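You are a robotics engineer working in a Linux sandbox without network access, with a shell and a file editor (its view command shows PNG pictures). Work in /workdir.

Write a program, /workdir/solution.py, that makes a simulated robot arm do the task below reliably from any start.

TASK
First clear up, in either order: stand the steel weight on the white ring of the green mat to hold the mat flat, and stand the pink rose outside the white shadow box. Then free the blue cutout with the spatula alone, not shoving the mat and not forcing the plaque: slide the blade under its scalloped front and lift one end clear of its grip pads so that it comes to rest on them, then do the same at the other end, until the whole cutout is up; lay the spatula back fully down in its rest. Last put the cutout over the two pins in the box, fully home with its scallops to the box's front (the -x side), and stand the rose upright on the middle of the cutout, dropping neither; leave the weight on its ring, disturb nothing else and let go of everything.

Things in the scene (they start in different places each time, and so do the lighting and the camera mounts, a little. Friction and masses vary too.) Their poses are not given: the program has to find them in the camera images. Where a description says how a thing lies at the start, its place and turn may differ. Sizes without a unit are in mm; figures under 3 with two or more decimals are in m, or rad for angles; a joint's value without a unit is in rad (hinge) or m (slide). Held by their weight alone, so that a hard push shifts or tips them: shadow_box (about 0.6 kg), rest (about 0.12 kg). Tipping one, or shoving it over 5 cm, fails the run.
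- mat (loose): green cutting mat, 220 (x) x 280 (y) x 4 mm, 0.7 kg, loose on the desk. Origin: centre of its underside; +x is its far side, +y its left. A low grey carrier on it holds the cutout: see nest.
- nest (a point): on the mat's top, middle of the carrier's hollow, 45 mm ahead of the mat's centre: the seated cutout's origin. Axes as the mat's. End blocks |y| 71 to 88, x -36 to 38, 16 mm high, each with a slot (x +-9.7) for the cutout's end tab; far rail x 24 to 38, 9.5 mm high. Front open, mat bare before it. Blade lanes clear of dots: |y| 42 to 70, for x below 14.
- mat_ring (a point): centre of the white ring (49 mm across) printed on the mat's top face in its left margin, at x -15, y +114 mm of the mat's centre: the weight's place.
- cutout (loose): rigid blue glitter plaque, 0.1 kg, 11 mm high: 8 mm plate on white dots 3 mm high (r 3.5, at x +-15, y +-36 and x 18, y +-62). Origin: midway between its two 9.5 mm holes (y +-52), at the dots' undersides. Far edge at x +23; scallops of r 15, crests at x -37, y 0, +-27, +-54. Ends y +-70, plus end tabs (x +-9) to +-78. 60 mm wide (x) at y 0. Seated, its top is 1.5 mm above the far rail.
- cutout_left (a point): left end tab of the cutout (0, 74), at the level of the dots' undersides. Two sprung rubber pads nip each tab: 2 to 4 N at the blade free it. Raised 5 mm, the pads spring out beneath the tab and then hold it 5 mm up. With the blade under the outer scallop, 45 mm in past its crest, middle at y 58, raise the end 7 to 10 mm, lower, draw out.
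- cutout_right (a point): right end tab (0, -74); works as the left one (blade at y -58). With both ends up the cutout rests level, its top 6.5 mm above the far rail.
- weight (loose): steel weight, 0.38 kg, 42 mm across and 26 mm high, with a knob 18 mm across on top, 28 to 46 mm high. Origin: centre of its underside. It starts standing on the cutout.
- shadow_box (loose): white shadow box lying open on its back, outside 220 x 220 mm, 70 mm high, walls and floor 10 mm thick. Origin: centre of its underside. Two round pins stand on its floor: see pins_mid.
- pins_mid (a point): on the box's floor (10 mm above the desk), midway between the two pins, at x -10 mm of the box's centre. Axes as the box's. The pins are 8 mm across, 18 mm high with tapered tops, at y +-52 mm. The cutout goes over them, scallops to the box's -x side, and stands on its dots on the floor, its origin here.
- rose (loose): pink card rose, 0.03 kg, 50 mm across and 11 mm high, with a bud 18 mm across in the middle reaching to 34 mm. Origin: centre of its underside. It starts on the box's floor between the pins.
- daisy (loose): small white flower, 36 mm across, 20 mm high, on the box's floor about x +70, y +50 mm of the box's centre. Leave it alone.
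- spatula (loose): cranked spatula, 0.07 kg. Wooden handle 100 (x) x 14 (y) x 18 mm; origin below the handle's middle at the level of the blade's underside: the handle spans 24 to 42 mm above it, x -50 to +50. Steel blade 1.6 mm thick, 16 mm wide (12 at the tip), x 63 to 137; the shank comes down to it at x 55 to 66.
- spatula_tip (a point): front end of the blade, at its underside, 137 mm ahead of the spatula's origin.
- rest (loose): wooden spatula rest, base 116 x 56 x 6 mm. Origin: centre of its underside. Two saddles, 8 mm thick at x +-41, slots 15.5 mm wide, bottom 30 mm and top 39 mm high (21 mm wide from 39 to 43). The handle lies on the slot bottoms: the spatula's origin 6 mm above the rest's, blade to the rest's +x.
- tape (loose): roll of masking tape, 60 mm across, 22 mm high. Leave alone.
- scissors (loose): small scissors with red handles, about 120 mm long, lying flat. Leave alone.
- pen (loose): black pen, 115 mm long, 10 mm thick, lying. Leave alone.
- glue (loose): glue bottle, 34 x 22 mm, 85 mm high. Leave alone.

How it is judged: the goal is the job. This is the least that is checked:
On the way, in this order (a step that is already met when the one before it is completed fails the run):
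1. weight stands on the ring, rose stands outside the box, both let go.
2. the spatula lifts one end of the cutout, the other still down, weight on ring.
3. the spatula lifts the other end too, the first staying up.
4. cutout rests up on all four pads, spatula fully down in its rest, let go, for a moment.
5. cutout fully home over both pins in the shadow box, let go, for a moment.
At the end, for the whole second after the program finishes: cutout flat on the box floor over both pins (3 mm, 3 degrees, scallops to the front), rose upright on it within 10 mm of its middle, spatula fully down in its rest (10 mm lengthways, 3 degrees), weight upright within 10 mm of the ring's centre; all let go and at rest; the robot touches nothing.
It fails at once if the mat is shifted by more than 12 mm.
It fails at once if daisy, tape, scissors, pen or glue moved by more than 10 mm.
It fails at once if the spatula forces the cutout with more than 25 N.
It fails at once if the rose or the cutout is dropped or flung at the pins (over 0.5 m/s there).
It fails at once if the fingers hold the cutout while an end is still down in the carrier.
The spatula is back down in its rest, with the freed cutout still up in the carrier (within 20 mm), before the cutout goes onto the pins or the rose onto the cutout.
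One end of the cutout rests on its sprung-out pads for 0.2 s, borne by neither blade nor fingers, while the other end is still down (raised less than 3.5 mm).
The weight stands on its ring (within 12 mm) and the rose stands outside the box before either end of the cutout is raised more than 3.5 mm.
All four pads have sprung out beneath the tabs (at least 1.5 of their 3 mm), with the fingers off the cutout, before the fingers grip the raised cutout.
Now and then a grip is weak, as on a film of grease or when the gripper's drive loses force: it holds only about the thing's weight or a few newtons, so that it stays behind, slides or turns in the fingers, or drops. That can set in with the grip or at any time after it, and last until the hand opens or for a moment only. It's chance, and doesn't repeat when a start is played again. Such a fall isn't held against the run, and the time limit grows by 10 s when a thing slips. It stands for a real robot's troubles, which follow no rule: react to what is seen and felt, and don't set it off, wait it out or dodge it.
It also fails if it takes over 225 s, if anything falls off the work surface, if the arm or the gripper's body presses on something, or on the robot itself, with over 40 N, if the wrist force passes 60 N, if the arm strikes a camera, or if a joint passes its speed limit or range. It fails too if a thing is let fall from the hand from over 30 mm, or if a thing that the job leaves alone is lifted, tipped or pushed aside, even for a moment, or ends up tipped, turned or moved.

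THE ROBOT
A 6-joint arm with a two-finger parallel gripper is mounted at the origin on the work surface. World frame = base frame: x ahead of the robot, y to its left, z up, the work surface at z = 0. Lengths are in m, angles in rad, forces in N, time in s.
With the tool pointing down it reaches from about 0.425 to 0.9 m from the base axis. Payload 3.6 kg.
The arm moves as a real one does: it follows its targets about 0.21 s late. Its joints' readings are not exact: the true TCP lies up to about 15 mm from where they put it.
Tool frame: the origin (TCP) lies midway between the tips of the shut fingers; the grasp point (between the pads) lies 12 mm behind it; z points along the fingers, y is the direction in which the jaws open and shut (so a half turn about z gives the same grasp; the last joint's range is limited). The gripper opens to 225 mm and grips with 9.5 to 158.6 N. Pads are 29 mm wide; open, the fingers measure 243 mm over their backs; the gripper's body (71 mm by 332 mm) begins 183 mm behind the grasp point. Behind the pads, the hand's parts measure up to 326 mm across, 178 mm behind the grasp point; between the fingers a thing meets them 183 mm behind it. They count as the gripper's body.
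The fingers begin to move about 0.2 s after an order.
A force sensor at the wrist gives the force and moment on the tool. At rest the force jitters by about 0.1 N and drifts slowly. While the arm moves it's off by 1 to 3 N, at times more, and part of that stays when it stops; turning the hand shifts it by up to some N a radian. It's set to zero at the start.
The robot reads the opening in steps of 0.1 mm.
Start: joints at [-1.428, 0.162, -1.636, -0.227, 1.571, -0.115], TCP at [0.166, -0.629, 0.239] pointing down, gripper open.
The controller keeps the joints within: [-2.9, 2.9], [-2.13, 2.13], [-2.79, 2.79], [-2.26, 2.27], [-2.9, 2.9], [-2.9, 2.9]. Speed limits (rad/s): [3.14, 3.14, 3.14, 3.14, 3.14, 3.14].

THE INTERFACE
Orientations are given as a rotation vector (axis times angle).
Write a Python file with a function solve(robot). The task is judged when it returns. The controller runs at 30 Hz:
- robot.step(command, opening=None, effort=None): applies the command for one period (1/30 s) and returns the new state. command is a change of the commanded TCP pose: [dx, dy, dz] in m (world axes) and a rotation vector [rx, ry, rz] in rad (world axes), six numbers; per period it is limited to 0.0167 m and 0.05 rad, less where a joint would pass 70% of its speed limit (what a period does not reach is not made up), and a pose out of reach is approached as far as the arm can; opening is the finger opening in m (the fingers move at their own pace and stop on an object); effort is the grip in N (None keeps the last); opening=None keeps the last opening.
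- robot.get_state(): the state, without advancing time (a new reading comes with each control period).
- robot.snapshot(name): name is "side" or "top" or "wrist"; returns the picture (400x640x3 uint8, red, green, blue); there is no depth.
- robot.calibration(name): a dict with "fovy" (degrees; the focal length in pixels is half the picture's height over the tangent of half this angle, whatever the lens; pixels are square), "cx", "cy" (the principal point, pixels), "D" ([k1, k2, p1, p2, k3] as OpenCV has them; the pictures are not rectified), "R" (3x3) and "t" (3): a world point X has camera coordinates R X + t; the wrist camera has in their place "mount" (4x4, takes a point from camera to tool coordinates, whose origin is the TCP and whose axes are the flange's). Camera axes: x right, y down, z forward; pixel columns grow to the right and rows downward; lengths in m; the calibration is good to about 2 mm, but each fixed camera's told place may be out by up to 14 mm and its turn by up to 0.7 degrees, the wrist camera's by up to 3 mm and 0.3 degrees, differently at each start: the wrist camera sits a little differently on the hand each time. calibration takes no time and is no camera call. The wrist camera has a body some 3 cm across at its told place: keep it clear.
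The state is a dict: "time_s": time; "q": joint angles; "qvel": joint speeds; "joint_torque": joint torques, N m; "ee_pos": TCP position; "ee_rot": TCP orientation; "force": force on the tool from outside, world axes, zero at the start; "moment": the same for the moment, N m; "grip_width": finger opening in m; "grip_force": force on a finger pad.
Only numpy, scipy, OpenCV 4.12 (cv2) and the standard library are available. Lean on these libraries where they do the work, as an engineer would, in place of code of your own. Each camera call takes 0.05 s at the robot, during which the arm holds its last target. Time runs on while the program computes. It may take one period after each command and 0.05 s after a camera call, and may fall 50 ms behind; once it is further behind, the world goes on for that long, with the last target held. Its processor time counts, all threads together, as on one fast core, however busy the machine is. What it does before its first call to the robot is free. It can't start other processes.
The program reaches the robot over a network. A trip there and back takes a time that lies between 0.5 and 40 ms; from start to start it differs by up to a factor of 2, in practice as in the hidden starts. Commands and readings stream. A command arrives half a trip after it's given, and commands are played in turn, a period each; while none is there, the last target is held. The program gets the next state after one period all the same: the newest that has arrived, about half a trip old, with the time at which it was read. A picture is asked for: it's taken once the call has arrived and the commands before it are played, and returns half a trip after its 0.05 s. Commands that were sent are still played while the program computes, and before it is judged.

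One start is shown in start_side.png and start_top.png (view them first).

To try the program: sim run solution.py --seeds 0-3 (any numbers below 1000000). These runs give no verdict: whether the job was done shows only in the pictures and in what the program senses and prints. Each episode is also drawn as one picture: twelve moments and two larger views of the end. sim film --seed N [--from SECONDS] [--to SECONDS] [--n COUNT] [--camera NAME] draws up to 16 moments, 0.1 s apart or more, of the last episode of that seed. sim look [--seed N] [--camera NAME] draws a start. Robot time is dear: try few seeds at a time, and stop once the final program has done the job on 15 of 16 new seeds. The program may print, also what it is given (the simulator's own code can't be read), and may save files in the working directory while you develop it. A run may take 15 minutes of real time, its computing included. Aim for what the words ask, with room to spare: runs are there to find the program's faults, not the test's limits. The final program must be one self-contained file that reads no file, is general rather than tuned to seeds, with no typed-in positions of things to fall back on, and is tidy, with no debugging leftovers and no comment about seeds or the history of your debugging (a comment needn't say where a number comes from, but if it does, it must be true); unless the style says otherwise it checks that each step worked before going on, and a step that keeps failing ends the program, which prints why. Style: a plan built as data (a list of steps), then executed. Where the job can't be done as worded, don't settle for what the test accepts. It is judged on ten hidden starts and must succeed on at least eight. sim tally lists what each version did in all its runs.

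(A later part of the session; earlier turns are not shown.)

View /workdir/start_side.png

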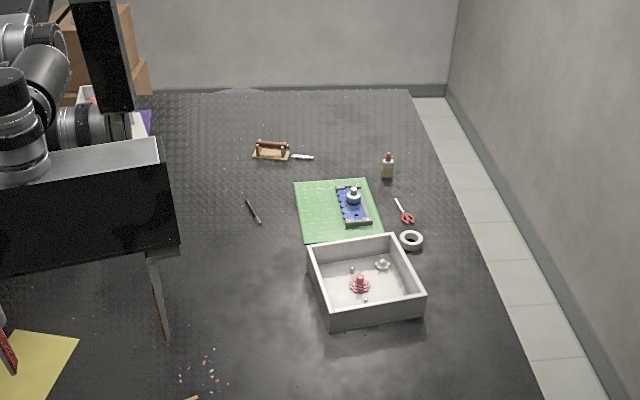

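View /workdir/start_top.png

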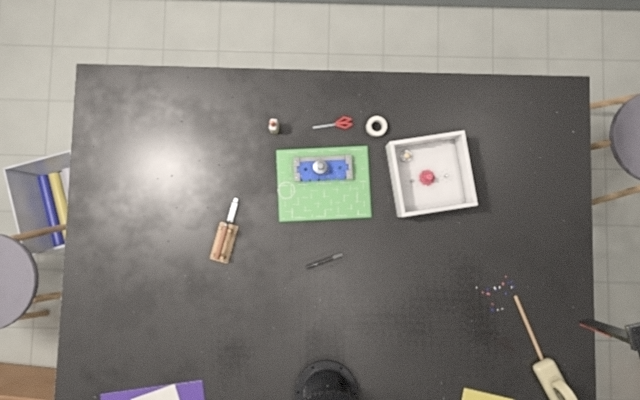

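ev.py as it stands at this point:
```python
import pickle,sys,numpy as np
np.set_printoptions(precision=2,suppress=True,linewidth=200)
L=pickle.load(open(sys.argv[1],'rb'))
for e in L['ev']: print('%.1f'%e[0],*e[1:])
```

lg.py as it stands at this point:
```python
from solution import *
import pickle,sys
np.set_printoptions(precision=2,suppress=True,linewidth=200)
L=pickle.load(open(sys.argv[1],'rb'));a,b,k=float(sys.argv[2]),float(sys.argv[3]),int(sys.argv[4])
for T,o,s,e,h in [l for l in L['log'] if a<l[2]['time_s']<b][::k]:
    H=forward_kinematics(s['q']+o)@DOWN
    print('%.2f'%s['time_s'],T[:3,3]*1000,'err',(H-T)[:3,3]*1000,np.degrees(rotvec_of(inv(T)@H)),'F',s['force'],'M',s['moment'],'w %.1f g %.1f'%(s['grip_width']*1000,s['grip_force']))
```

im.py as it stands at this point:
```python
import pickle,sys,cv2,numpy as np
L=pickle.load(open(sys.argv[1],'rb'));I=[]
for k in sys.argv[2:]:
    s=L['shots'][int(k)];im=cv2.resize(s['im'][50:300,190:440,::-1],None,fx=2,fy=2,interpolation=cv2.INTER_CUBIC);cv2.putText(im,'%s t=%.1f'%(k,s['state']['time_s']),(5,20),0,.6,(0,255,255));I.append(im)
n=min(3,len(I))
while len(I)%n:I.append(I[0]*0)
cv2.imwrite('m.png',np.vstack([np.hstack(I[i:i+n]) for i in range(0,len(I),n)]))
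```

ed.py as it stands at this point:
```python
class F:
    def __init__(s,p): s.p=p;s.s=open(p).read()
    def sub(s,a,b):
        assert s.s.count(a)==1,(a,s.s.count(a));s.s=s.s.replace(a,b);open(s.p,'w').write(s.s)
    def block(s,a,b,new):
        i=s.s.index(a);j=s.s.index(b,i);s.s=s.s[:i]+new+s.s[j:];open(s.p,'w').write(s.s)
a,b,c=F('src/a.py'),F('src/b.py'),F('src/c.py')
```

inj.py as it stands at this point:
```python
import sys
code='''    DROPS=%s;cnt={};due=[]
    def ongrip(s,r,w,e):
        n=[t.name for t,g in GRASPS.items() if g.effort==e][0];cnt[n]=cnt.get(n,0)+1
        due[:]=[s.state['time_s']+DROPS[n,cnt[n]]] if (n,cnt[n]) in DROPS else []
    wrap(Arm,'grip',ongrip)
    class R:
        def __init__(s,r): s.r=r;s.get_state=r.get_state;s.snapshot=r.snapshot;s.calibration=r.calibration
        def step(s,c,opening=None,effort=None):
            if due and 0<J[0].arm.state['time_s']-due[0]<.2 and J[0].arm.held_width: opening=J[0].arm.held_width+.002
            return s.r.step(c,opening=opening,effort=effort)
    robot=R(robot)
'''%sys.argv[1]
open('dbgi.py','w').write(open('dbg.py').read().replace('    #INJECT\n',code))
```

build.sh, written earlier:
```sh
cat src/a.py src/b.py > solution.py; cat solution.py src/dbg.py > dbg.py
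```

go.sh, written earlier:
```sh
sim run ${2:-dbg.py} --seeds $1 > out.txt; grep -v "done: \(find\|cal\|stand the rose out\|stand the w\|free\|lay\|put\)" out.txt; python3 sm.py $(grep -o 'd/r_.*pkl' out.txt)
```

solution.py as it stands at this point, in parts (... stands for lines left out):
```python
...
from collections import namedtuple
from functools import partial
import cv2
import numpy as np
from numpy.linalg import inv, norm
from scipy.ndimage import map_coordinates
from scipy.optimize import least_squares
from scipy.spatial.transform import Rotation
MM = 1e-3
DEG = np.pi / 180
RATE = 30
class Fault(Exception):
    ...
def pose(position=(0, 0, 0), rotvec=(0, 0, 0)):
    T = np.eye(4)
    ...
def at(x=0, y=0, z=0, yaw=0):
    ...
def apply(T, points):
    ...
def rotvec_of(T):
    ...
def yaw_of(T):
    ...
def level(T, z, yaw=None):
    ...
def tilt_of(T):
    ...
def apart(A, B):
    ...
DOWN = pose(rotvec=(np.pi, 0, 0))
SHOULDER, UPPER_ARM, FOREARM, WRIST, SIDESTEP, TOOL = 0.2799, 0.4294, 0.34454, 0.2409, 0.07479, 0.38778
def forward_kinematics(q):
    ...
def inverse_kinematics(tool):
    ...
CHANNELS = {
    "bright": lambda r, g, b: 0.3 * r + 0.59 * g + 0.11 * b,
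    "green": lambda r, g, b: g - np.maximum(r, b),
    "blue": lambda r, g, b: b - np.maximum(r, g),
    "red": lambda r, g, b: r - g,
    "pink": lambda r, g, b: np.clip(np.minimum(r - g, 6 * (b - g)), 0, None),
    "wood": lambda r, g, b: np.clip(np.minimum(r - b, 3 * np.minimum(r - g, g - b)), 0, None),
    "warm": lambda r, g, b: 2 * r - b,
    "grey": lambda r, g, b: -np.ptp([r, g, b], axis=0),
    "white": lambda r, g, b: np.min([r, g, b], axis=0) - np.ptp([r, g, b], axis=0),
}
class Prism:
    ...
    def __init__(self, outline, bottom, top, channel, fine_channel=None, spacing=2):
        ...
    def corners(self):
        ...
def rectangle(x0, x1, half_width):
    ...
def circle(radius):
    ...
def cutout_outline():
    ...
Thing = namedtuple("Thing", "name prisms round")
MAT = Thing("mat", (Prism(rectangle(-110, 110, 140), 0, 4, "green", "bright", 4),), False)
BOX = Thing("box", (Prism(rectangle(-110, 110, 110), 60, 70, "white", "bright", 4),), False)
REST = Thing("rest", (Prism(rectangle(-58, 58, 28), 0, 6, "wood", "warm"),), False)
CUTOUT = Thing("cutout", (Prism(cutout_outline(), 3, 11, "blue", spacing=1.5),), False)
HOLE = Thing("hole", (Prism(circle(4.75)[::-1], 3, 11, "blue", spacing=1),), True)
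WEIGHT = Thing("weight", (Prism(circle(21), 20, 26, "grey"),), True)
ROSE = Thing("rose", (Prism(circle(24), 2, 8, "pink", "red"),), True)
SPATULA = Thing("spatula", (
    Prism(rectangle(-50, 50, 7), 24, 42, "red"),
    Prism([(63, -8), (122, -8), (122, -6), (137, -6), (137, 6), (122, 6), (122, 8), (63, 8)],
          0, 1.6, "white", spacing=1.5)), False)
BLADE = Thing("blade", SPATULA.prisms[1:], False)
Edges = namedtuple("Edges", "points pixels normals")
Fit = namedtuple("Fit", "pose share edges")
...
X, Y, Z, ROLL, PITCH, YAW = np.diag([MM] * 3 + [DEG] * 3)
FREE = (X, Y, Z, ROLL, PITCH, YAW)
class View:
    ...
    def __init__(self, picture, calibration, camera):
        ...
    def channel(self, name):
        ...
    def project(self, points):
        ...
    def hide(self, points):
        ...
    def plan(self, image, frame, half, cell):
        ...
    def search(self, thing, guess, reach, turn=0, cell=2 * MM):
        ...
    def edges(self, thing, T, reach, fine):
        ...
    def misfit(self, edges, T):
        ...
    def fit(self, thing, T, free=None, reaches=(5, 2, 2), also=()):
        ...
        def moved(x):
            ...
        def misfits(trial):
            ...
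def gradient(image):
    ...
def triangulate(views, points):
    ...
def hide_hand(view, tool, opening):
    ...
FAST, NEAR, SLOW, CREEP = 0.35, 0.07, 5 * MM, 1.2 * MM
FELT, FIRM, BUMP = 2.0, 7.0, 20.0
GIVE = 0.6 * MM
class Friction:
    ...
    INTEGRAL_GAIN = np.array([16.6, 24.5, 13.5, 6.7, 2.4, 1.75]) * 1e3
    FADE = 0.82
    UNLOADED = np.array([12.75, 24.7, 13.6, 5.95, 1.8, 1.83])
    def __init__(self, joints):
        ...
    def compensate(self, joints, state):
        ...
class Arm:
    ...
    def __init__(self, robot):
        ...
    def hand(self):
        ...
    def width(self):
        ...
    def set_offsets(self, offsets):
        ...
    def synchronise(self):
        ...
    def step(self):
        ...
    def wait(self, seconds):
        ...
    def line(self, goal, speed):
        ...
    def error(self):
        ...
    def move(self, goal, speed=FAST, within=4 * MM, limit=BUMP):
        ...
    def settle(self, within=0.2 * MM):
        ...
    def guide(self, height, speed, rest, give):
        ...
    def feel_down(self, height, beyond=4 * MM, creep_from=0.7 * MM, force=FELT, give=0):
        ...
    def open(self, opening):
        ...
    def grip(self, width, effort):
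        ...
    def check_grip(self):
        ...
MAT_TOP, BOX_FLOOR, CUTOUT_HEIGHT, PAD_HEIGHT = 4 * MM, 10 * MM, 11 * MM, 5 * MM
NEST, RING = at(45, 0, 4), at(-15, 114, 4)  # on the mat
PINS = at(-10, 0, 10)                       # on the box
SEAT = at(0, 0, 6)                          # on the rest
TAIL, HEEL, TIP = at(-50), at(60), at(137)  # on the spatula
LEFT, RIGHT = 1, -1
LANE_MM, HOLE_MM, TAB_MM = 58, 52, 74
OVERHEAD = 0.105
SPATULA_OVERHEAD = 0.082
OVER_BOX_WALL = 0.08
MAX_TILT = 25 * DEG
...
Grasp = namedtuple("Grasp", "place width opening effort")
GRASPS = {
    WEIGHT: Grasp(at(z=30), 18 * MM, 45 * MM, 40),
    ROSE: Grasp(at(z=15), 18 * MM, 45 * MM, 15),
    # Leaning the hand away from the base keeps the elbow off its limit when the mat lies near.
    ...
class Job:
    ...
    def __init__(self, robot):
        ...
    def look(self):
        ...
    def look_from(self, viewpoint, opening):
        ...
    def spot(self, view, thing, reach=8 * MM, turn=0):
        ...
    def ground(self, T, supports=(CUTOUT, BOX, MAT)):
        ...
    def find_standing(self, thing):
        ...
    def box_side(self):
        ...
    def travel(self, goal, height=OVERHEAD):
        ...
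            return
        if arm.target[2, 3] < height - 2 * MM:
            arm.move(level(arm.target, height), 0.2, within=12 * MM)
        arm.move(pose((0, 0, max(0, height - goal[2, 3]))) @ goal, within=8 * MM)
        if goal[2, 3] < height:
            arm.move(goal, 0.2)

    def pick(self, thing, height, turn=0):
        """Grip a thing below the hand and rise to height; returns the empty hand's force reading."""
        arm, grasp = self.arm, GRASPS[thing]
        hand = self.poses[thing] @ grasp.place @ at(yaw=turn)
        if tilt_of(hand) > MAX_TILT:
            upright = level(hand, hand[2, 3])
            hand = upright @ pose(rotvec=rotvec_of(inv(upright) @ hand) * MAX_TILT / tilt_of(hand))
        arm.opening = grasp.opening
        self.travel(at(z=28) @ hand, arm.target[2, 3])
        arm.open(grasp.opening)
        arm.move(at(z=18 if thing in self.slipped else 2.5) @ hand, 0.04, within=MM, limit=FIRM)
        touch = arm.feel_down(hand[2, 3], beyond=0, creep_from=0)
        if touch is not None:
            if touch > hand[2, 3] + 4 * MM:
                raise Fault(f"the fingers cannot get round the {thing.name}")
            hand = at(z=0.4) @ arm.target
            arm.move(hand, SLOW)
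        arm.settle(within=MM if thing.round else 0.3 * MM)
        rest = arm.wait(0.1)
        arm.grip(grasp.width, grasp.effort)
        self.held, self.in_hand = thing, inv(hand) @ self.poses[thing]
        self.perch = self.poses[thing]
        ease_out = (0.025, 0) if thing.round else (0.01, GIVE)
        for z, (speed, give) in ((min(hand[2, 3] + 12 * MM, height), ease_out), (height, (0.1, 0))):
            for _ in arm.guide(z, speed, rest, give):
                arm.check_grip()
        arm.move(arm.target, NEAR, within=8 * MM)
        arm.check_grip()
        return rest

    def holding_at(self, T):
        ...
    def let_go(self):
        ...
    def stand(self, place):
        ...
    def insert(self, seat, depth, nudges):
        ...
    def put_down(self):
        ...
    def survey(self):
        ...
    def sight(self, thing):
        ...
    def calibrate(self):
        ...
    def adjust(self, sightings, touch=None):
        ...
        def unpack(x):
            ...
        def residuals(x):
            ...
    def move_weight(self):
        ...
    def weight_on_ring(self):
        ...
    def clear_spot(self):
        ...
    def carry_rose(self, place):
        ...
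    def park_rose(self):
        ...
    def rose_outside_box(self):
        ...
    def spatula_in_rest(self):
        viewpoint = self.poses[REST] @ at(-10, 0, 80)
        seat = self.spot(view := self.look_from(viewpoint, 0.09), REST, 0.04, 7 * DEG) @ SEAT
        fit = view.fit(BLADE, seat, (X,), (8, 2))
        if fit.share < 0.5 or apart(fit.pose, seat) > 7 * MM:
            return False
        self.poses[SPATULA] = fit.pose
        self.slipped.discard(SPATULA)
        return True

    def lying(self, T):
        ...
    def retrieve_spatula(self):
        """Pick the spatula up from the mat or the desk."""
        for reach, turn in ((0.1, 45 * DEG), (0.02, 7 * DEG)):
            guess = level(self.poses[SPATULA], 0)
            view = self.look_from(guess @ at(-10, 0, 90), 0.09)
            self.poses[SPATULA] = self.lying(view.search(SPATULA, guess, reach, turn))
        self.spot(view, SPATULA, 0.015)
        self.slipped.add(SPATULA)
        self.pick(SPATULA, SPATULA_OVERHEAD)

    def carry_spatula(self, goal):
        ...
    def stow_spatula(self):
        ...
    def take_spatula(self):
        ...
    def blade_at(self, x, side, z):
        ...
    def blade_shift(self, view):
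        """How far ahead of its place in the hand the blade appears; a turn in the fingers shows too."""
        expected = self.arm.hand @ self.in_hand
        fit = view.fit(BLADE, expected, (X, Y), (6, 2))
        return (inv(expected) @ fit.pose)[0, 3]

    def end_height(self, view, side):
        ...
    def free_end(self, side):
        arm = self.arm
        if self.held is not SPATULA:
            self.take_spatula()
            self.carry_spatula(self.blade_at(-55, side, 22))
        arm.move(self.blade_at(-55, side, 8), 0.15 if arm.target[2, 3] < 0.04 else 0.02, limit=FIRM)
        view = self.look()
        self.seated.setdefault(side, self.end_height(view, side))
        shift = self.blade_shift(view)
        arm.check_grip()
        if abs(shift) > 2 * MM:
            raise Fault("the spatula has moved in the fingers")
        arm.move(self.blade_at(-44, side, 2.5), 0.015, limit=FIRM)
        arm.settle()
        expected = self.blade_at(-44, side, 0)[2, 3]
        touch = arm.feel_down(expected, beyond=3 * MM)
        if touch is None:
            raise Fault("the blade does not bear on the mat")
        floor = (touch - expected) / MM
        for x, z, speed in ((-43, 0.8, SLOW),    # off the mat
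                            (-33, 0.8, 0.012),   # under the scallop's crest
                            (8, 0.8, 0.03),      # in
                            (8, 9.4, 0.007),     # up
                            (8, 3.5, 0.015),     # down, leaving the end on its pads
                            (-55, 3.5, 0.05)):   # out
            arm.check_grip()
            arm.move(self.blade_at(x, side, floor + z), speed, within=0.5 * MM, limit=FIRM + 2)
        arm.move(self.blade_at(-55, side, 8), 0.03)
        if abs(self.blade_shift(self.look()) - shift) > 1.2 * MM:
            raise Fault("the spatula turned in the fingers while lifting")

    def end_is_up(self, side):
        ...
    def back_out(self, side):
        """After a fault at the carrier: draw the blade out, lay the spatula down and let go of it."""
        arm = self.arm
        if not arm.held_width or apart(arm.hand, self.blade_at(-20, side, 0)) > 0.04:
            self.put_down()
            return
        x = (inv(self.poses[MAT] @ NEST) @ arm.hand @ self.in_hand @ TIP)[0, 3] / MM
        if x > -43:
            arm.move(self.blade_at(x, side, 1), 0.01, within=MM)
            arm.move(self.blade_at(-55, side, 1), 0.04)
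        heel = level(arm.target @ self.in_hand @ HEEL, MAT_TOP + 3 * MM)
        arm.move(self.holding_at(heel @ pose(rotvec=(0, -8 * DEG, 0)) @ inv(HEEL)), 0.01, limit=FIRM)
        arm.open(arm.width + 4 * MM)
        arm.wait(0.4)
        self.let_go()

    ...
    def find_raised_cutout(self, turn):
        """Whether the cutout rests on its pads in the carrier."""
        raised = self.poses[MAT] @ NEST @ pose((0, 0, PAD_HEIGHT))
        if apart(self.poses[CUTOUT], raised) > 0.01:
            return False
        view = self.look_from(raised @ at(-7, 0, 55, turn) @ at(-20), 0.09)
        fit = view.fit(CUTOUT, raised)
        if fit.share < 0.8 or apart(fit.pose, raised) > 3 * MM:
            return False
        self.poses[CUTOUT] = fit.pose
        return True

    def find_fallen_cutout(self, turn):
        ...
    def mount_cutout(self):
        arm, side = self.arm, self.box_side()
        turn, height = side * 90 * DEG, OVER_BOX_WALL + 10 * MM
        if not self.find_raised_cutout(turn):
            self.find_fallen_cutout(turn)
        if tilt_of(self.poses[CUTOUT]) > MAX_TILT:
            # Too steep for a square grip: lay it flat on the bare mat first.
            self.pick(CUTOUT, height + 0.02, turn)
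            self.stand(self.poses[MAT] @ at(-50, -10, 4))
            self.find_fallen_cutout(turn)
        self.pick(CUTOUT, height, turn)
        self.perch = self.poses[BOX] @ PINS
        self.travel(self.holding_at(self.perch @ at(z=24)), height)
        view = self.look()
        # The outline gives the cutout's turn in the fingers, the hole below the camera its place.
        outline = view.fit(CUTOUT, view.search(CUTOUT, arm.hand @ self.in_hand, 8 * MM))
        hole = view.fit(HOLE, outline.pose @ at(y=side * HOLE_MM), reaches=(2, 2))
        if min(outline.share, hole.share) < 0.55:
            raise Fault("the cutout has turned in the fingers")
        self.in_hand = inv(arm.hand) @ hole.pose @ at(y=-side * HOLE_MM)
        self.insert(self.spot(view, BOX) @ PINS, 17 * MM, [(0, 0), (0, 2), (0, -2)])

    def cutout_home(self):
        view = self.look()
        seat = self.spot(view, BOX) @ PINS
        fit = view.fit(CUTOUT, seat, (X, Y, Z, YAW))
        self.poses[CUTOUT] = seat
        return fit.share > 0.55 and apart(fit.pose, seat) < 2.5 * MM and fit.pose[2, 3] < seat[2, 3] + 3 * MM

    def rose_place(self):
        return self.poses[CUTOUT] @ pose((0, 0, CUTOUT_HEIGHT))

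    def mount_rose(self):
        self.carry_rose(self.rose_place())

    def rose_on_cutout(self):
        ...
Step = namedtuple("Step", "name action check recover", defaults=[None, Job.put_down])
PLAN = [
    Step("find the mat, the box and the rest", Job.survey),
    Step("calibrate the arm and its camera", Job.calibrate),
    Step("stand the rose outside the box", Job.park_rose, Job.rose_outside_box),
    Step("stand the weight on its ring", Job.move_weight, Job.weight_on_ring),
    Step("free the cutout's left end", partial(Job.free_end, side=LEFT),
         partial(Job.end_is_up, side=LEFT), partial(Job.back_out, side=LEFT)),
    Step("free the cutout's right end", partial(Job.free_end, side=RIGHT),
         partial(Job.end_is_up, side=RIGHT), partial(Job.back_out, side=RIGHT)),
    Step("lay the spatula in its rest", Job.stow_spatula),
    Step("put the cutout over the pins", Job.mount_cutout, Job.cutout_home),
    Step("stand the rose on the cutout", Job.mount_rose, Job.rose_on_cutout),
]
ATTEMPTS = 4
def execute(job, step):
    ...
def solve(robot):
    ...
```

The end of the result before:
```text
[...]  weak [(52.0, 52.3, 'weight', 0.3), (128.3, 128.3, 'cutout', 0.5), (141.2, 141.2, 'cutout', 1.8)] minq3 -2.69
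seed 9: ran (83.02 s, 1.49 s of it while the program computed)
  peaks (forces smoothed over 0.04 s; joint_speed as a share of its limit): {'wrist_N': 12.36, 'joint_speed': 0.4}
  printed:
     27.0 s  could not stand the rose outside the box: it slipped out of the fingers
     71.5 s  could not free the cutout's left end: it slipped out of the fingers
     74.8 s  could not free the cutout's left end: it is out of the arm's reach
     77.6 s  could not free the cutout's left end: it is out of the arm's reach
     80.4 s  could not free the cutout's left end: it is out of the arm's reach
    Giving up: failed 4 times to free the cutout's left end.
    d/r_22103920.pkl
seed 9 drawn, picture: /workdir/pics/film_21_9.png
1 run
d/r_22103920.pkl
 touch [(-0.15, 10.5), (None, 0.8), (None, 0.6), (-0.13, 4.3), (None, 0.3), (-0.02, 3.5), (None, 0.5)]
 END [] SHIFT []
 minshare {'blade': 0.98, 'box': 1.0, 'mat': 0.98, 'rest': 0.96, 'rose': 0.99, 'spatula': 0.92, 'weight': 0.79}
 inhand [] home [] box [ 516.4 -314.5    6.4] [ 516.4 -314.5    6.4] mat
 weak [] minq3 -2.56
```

```bash
cd /workdir; python3 ev.py d/r_22090294.pkl | awk '$1>120&&$1<165'; python3 lg.py d/r_22090294.pkl 127.1 127.7 1; python3 ev.py d/r_22103920.pkl | tail -5; python3 im.py d/r_22090294.pkl 22 23 24; cp m.png m1.png; python3 im.py d/r_22103920.pkl 6 11 12; python3 -c "
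import cv2,numpy as np;cv2.imwrite('m.png',np.vstack([cv2.imread('m1.png'),cv2.imread('m.png')]))"
```

View /workdir/m.png

```text
121.5 fit 20 cutout [528.46 -66.48   9.     2.5 ] d [-0.43 -0.34  0.    0.    0.   -0.03] 1.0
124.0 touch None peak 0.2
125.0 grip 0.05856599999999999 49.998362213373184 [ 0.84 -0.15 -0.04]
130.5 fit 21 cutout [530.   -66.4    9.     2.51] d [ 1.12 -0.33  0.    0.    0.   -0.03] 1.0
135.6 touch None peak 0.5
136.6 grip 0.05856599999999999 50.002071261405945 [ 0.96 -0.17  0.94]
145.7 fit 23 cutout [ 386.75 -421.99    8.98    6.65] d [ 2.12  0.73  0.27  0.21 -2.57  0.08] 1.0
145.7 fit 23 cutout [ 386.74 -421.98    8.99    6.63] d [  0.12   0.13   0.96 -24.82  -1.75  -2.36] 1.0
145.7 fit 23 cutout [ 386.71 -421.99    8.98    6.64] d [-0.19  5.2   1.58 25.21 -1.62  2.51] 1.0
145.7 fit 23 cutout [ 386.69 -422.      8.99    6.65] d [  5.41   0.73   1.75   0.24 -32.21   0.14] 1.0
145.7 fit 23 cutout [ 386.73 -421.97    8.93    6.63] d [-3.3   0.76  1.61  0.18 27.44  0.01] 1.0
152.1 touch None peak 0.5
153.1 grip 0.058953 49.981950132357156 [ 0.26  0.22 -0.76]
156.8 fit 24 cutout [ 385.09 -422.08   34.12    6.43] d [-0.06  0.58  0.   -0.   -0.   -0.14] 0.98
156.8 fit 24 hole [ 391.06 -474.48   34.13    6.43] d [ 0.07 -0.74 -0.   -0.   -0.    0.  ] 1.0
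156.8 fit 24 box [ 395.49 -421.31    0.      6.51] d [ 0.35 -1.9   0.    0.    0.   -0.05] 1.0
163.0 touch -0.44 peak 5.4
164.5 fit 25 box [ 395.52 -421.24    0.      6.53] d [ 0.04 -1.94  0.    0.    0.    0.02] 1.0
164.5 fit 25 cutout [ 385.85 -422.5     8.82    6.5 ] d [ 0.25 -0.15 -1.18  0.    0.   -0.03] 1.0
127.12 [521.78 -66.76  78.57] err [  0.21  -0.09 -20.3 ] [ 0.02 -0.01  0.  ] F [ 0.38  0.43 -0.7 ] M [-0.08 -0.05 -0.01] w 58.6 g 50.0
127.15 [521.78 -66.76  81.11] err [  0.21  -0.09 -19.74] [ 0.02 -0.01  0.  ] F [ 0.42  0.05 -0.16] M [-0.06 -0.03 -0.03] w 58.6 g 50.0
127.18 [521.78 -66.76  83.33] err [  0.23  -0.11 -18.82] [ 0.03 -0.01  0.  ] F [-0.13  0.4  -0.  ] M [-0.07 -0.02 -0.  ] w 58.6 g 50.0
127.22 [521.78 -66.76  85.24] err [  0.22  -0.13 -17.65] [ 0.02 -0.01 -0.  ] F [-0.16 -0.42 -0.19] M [-0.07 -0.05  0.02] w 58.6 g 50.0
127.25 [521.78 -66.76  86.83] err [  0.27  -0.11 -16.19] [ 0.03 -0.01  0.  ] F [ 0.88  0.02 -1.16] M [-0.07 -0.04 -0.01] w 58.6 g 50.0
127.28 [521.78 -66.76  88.1 ] err [  0.31  -0.12 -14.56] [ 0.04 -0.01  0.  ] F [ 0.09 -0.2  -0.81] M [-0.07 -0.03 -0.01] w 58.6 g 50.0
127.32 [521.78 -66.76  89.05] err [  0.33  -0.12 -12.81] [ 0.04 -0.02  0.  ] F [-0.77 -0.91  0.13] M [-0.04 -0.02  0.  ] w 58.6 g 50.0
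127.35 [521.78 -66.76  89.68] err [  0.32  -0.11 -10.95] [ 0.04 -0.01  0.  ] F [ 0.48 -0.59  0.69] M [-0.06 -0.02 -0.01] w 58.6 g 50.0
127.38 [521.78 -66.76  90.  ] err [ 0.31 -0.13 -9.04] [ 0.04 -0.02  0.  ] F [-0.07 -0.7  -0.36] M [-0.07 -0.04  0.  ] w 58.8 g 33.3
127.42 [521.78 -66.76  89.38] err [ 0.29 -0.13 -6.46] [ 0.04 -0.02  0.  ] F [ 0.14  0.21 -0.11] M [-0.06 -0.04 -0.  ] w 59.0 g 28.5
127.45 [521.78 -66.77  88.15] err [ 0.26 -0.11 -3.56] [ 0.04 -0.01  0.  ] F [-0.57  0.55 -0.09] M [-0.06 -0.02  0.  ] w 59.1 g 27.5
127.48 [521.77 -66.77  86.3 ] err [ 0.22 -0.1  -0.52] [ 0.04 -0.01  0.  ] F [0.61 0.65 2.46] M [-0.08 -0.1  -0.02] w 59.1 g 27.2
127.52 [521.77 -66.77  83.83] err [-0.2   0.01  2.04] [-0.02  0.    0.  ] F [0.3  0.33 0.82] M [-0.08 -0.09  0.  ] w 59.1 g 27.1
127.55 [521.76 -66.77  80.75] err [-0.65  0.14  4.81] [-0.08  0.03  0.  ] F [-1.24  0.12 -2.24] M [-0.06  0.21 -0.  ] w 59.1 g 27.1
127.58 [521.75 -66.77  77.05] err [-0.62  0.15  8.53] [-0.08  0.03  0.  ] F [ 0.18 -0.05 -0.98] M [-0.08 -0.03 -0.  ] w 59.1 g 27.1
127.62 [521.74 -66.77  72.73] err [-0.62  0.14 12.84] [-0.08  0.02  0.  ] F [ 0.25 -0.04 -1.05] M [-0.08 -0.05 -0.01] w 59.1 g 27.1
127.65 [521.73 -66.77  67.8 ] err [-0.4   0.1  17.54] [-0.07  0.02  0.  ] F [ 0.44 -0.43  0.32] M [-0.08 -0.03 -0.01] w 59.1 g 27.1
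127.68 [521.72 -66.77  62.25] err [ 0.25 -0.09 22.33] [ 0.01 -0.    0.  ] F [ 0.74 -0.24  0.83] M [-0.06 -0.06  0.01] w 59.1 g 27.1
66.9 touch None peak 0.5
68.0 grip 0.013545 99.9990177154541 [-0.87  1.33 -0.05]
74.8 fit 12 spatula [379.92 110.49 -11.03  -2.68] d [-2.92  1.86 -0.    0.   -0.   -1.66] 0.92
77.6 fit 14 spatula [380.27 110.18 -10.63  -2.61] d [-1.32 -0.3  -0.   -0.    0.    0.12] 0.93
80.4 fit 16 spatula [379.89 110.15 -10.82  -2.56] d [-2.09 -0.05 -0.    0.    0.    0.05] 0.92
```

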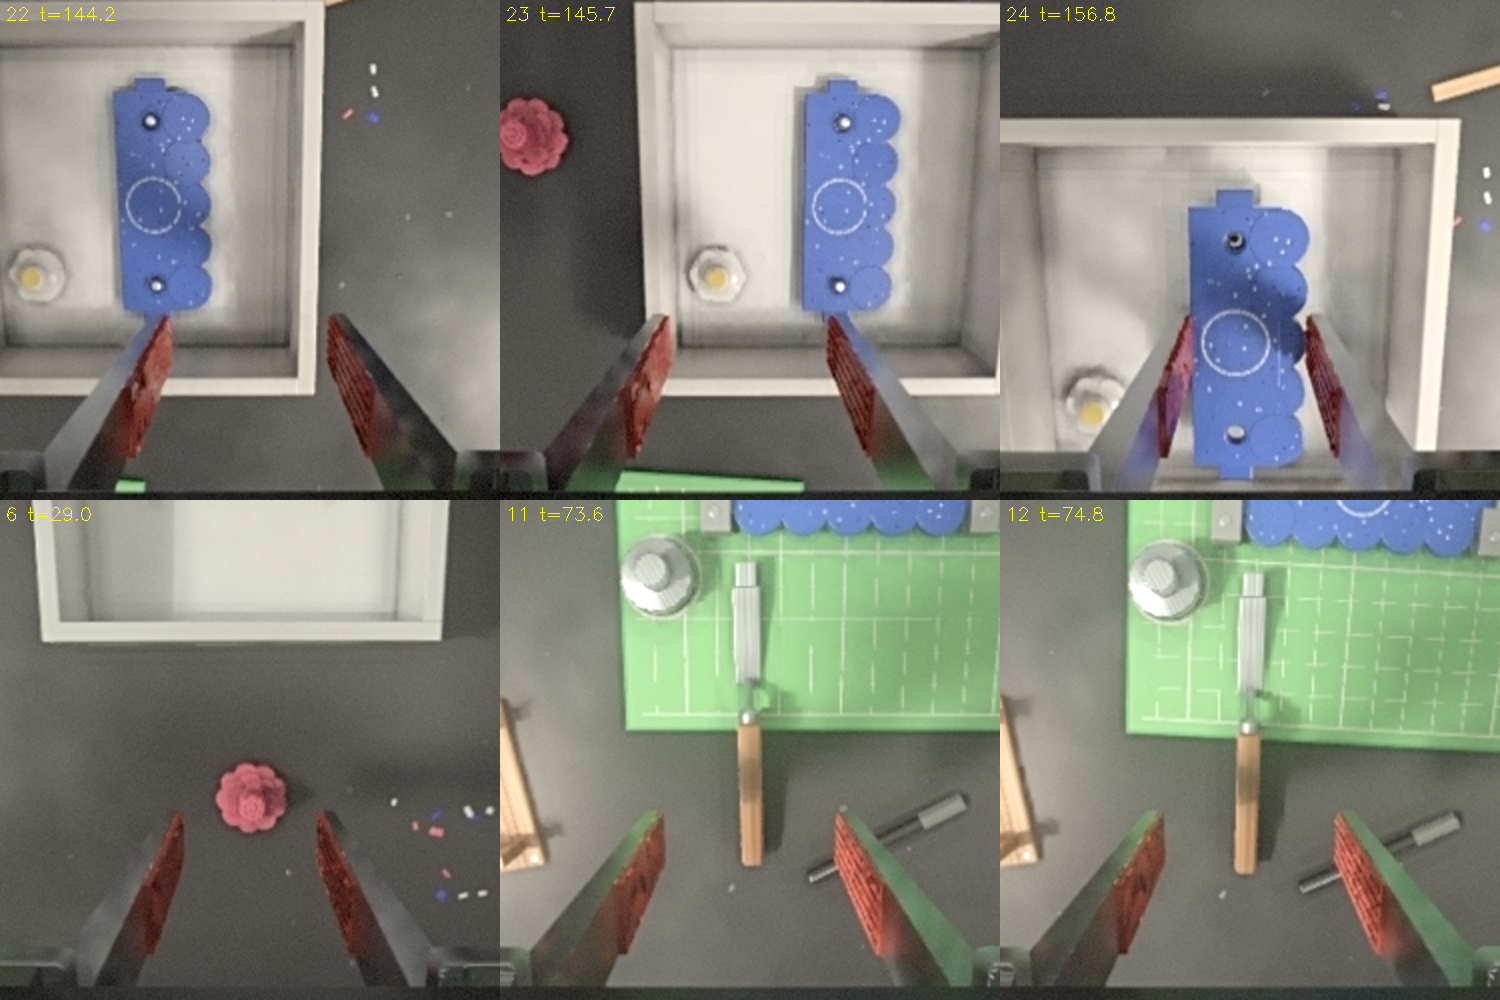

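```bash
cd /workdir; python3 - <<'E'
from ed import *
c.sub("def pick(self, thing, height, turn=0):","def pick(self, thing, height, turn=0, lean=0):")
c.sub("grasp.place @ at(yaw=turn)\n","grasp.place @ at(yaw=turn) @ pose(rotvec=(0, lean, 0))\n")
c.sub("""        self.slipped.add(SPATULA)
        self.pick(SPATULA, SPATULA_OVERHEAD)""","""        self.slipped.add(SPATULA)
        self.pick(SPATULA, SPATULA_OVERHEAD, lean=tilt_of(self.poses[SPATULA]))""")
c.sub("(8, 9.4, 0.007)","(8, 9.1, 0.007)")
c.sub("self.blade_at(-20, side, 0)) > 0.04","self.blade_at(-25, 0, 0)) > 0.08")
c.sub("""        return (inv(expected) @ fit.pose)[0, 3]""","""        if fit.share < 0.4:
            raise Fault("the blade is not to be seen ahead of the fingers")
        return (inv(expected) @ fit.pose)[0, 3]""")
c.sub("""        if fit.share < 0.8 or apart(fit.pose, raised) > 3 * MM:""","""        proud = view.fit(CUTOUT, fit.pose, (X, Y, Z)).pose[2, 3] - raised[2, 3]
        if fit.share < 0.8 or max(apart(fit.pose, raised), proud) > 3 * MM:""")
c.sub("""            self.find_fallen_cutout(turn)
        if tilt_of""","""            self.find_fallen_cutout(turn)
            if self.is_home(self.poses[CUTOUT]):
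                self.travel(self.poses[BOX] @ PINS @ at(z=35, yaw=turn))
                return
        if tilt_of""")
c.block("    def cutout_home","    def rose_place",'''    def is_home(self, cutout):
        error = inv(self.poses[BOX] @ PINS) @ cutout
        return max(norm(error[:2, 3]), error[2, 3]) < 2.5 * MM and norm(rotvec_of(error)) < 2.5 * DEG

    def cutout_home(self):
        view = self.look()
        seat = self.spot(view, BOX) @ PINS
        fit = view.fit(CUTOUT, seat, (X, Y, Z, YAW))
        self.poses[CUTOUT] = seat
        return fit.share > 0.55 and self.is_home(fit.pose)

''')
c.sub("""        viewpoint = self.poses[REST] @ at(-10, 0, 80)
        seat = self.spot(view := self.look_from(viewpoint, 0.09), REST, 0.04, 7 * DEG) @ SEAT""","""        view = self.look_from(self.poses[REST] @ at(-10, 0, 80), 0.09)
        seat = self.spot(view, REST, 0.04, 7 * DEG) @ SEAT""")
E
sh build.sh; python3 inj.py "{('spatula',1):2.6,('cutout',1):3.35}"; sh go.sh 9 dbgi.py; python3 inj.py "{('spatula',1):11.5,('cutout',1):2.75}"; sh go.sh 10 dbgi.py
```

```text
seed 9: ran (73.96 s, 1.47 s of it while the program computed)
  peaks (forces smoothed over 0.04 s; joint_speed as a share of its limit): {'wrist_N': 11.92, 'joint_speed': 0.4}
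  printed:
     60.6 s  could not free the cutout's left end: it slipped out of the fingers
     64.4 s  could not free the cutout's left end: the spatula is not to be seen where it should be
     67.8 s  could not free the cutout's left end: the spatula is not to be seen where it should be
     71.3 s  could not free the cutout's left end: the spatula is not to be seen where it should be
    Giving up: failed 4 times to free the cutout's left end.
    d/r_22118733.pkl
seed 9 drawn, picture: /workdir/pics/film_22_9.png
1 run
d/r_22118733.pkl
 touch [(-0.15, 10.0), (None, 0.6), (0.25, 3.3), (None, 0.5), (0.12, 3.2), (None, 0.4)]
 END [] SHIFT []
 minshare {'blade': 0.98, 'box': 1.0, 'mat': 0.98, 'rest': 0.96, 'rose': 0.99, 'spatula': 0.35, 'weight': 0.82}
 inhand [] home [] box [ 516.4 -314.5    6.5] [ 516.3 -314.5    6.5] mat
 weak [] minq3 -2.55
seed 10: ran (177.1 s, 2.56 s of it while the program computed)
  peaks (forces smoothed over 0.04 s; joint_speed as a share of its limit): {'wrist_N': 36.82, 'joint_speed': 0.57}
  printed:
     72.8 s  could not free the cutout's left end: the spatula turned in the fingers while lifting
    153.9 s  could not put the cutout over the pins: it slipped out of the fingers
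    160.3 s  could not put the cutout over the pins: the hand met an obstacle
    166.9 s  could not put the cutout over the pins: the hand met an obstacle
    174.5 s  could not put the cutout over the pins: the fingers cannot get round the cutout
    Giving up: failed 4 times to put the cutout over the pins.
    d/r_22140858.pkl
seed 10 drawn, picture: /workdir/pics/film_23_10.png
1 run
d/r_22140858.pkl
 touch [(2.05, 6.1), (None, 0.4), (0.43, 3.6), (None, 0.4), (0.15, 3.2), (None, 0.7), (-0.33, 2.2), (None, 0.5), (0.06, 7.0), (None, 0.6), (-0.4, 2.5), (-0.29, 2.2), (0.02, 6.9), (None, 0.7), (17.89, 5.7)]
 END [-0.64, 5.08, 4.65, -0.63, 4.53] SHIFT [-0.42, -5.4, -0.46, -0.4, -0.32, -0.3]
 minshare {'blade': 0.94, 'box': 1.0, 'cutout': 0.99, 'mat': 0.93, 'rest': 0.93, 'rose': 0.97, 'spatula': 0.93, 'weight': 0.7}
 inhand [] home [array([-2. ,  0.5,  5.4,  2.2])] box [609.3 325.7  10. ] [609.3 325.6  10. ] mat [646.8   3.6] [646.8   3.5] [646.7   3.6] [646.6   3.5] [646.9   3.6] [646.8   3.5] [646.    3.2] [646.1   3.2] [646.3   3.3] [646.4   3.2]
 weak [] minq3 -2.48
```

```bash
cd /workdir; f=d/r_22140858.pkl; python3 ev.py $f | awk '$1>150'; python3 lg.py $f 159.2 160.1 2; n=$(python3 ev.py $f | awk '$1>155&&$2=="fit"{print $3;exit}'); python3 im.py $f $((n-1)) $n $((n+2)); cp m.png m1.png; python3 im.py d/r_22118733.pkl 9 10 11; python3 -c "
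import cv2,numpy as np;cv2.imwrite('m.png',np.vstack([cv2.imread('m1.png'),cv2.imread('m.png')]))"
```

View /workdir/m.png

```text
150.6 grip 0.058695 50.00011593103409 [ 2.23 -1.05  0.51]
158.0 fit 26 cutout [693.24  88.88  14.89 -34.01] d [  1.84  -0.91 -10.03 -11.29  -6.23   0.87] 1.0
158.0 fit 26 cutout [693.2   88.88  14.86 -34.02] d [  1.76 -15.84  -7.66 -36.35  -6.18  -0.84] 1.0
158.0 fit 26 cutout [693.19  88.85  14.81 -34.03] d [ 1.66  2.05 -8.58 13.69 -4.77 -0.34] 1.0
158.0 fit 26 cutout [693.23  88.91  14.92 -34.02] d [ 10.17  -2.46  -6.3   -9.63 -35.96  -2.18] 1.0
158.0 fit 26 cutout [693.57  88.79  15.4  -33.69] d [ -6.47   0.75  -7.83 -12.2   20.85   4.17] 1.0
164.6 fit 28 cutout [694.03  95.86  13.67 -39.03] d [  0.75   0.38  -1.33 -10.64  -8.26   3.31] 1.0
164.6 fit 28 cutout [694.05  95.9   13.58 -39.01] d [  0.85  -0.82  -0.42 -35.42  -9.65   7.88] 1.0
164.6 fit 28 cutout [694.07  95.87  13.68 -39.01] d [ 0.77 -0.5  -0.   13.9  -8.44 -4.41] 1.0
164.6 fit 28 cutout [694.02  95.85  13.67 -39.01] d [  4.81   0.58   0.71  -9.72 -38.23   0.38] 1.0
164.6 fit 28 cutout [694.08  95.88  13.71 -39.  ] d [ -5.57   2.09  -0.04 -11.07  21.52   6.14] 1.0
171.1 fit 30 cutout [694.15  96.    13.79 -39.02] d [  1.03   0.63   5.22 -10.78  -8.28   2.25] 1.0
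171.1 fit 30 cutout [694.15  96.03  13.8  -39.  ] d [  1.24  -1.77   5.51 -35.61  -9.75   6.79] 1.0
171.1 fit 30 cutout [694.16  96.03  13.74 -38.97] d [ 0.9  -3.04  5.98 13.67 -7.93 -5.37] 1.0
171.1 fit 30 cutout [694.17  96.01  13.76 -39.  ] d [  3.8    0.8    6.5   -9.68 -38.16  -0.74] 1.0
171.1 fit 30 cutout [694.12  95.97  13.77 -38.98] d [ -1.98   0.54   5.45 -10.98  21.96   2.21] 1.0
174.5 touch 17.89 peak 5.7
159.22 [687.72  93.84 103.08] err [-3.32 -2.06  3.  ] [ 0.24 -0.62 -0.21] F [ 2.01 -1.4   0.4 ] M [ 0.79 -0.17  0.05] w 82.0 g 0.0
159.29 [687.72  93.84  98.61] err [-1.94 -1.54  7.01] [ 0.1  -0.39 -0.17] F [ 2.55 -1.29  2.64] M [ 0.74 -0.19  0.04] w 82.0 g 0.0
159.36 [687.72  93.84  91.59] err [-2.31 -1.29 11.89] [ 0.12 -0.17 -0.11] F [ 1.81 -0.97  0.91] M [ 0.77 -0.08  0.03] w 82.0 g 0.0
159.43 [687.72  93.84  82.01] err [-2.87 -1.1  18.58] [ 0.21  0.03 -0.04] F [-0.67 -2.39 -0.52] M [ 0.76  0.12 -0.04] w 82.0 g 0.0
159.49 [687.72  93.84  70.52] err [-0.27 -0.52 27.89] [ 0.03 -0.08 -0.06] F [ 1.21 -1.55  3.68] M [ 0.74 -0.1   0.03] w 82.0 g 0.0
159.56 [687.72  93.84  60.94] err [ 1.9  -0.12 32.72] [-0.16 -0.2  -0.09] F [ 3.14 -0.71  4.06] M [ 0.67 -0.17  0.05] w 82.0 g 0.0
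159.62 [687.72  93.84  53.92] err [ 1.86  0.03 31.14] [-0.14 -0.17 -0.07] F [ 2.55 -2.22  0.82] M [ 0.73 -0.05  0.03] w 82.0 g 0.0
159.69 [687.72  93.84  49.45] err [ 1.46  0.07 26.14] [-0.07 -0.11 -0.05] F [ 0.86 -1.64  0.56] M [ 0.78 -0.05  0.01] w 82.0 g 0.0
159.76 [687.72  93.84  47.53] err [ 1.35  0.1  19.53] [-0.04 -0.08 -0.04] F [ 1.67 -0.86 -0.43] M [ 0.77 -0.08  0.01] w 82.0 g 0.0
159.82 [687.72  93.84  47.53] err [ 1.16  0.09 12.41] [-0.03 -0.06 -0.03] F [ 1.74 -1.24 -0.57] M [ 0.78 -0.06  0.04] w 82.0 g 0.0
159.89 [687.72  93.84  47.53] err [0.78 0.09 7.13] [-0.01 -0.04 -0.02] F [ 1.11 -1.05 -0.8 ] M [ 0.77 -0.02  0.02] w 82.0 g 0.3
159.96 [688.65  93.79  54.47] err [ 1.61 -0.01 -0.75] [-0.16 -0.09 -0.03] F [-6.85 -0.57 33.68] M [-0.65  4.21 -0.45] w 82.0 g 15.6
160.03 [688.65  93.79  54.47] err [ 3.25 -0.02 -0.34] [-0.36 -0.21 -0.08] F [-4.78 -0.65 32.94] M [-0.73  3.8  -0.36] w 82.0 g 15.2
160.09 [688.65  93.79  54.47] err [ 3.32 -0.02 -0.28] [-0.37 -0.21 -0.08] F [-5.26 -0.57 33.45] M [-0.71  3.85 -0.38] w 82.0 g 15.1
```

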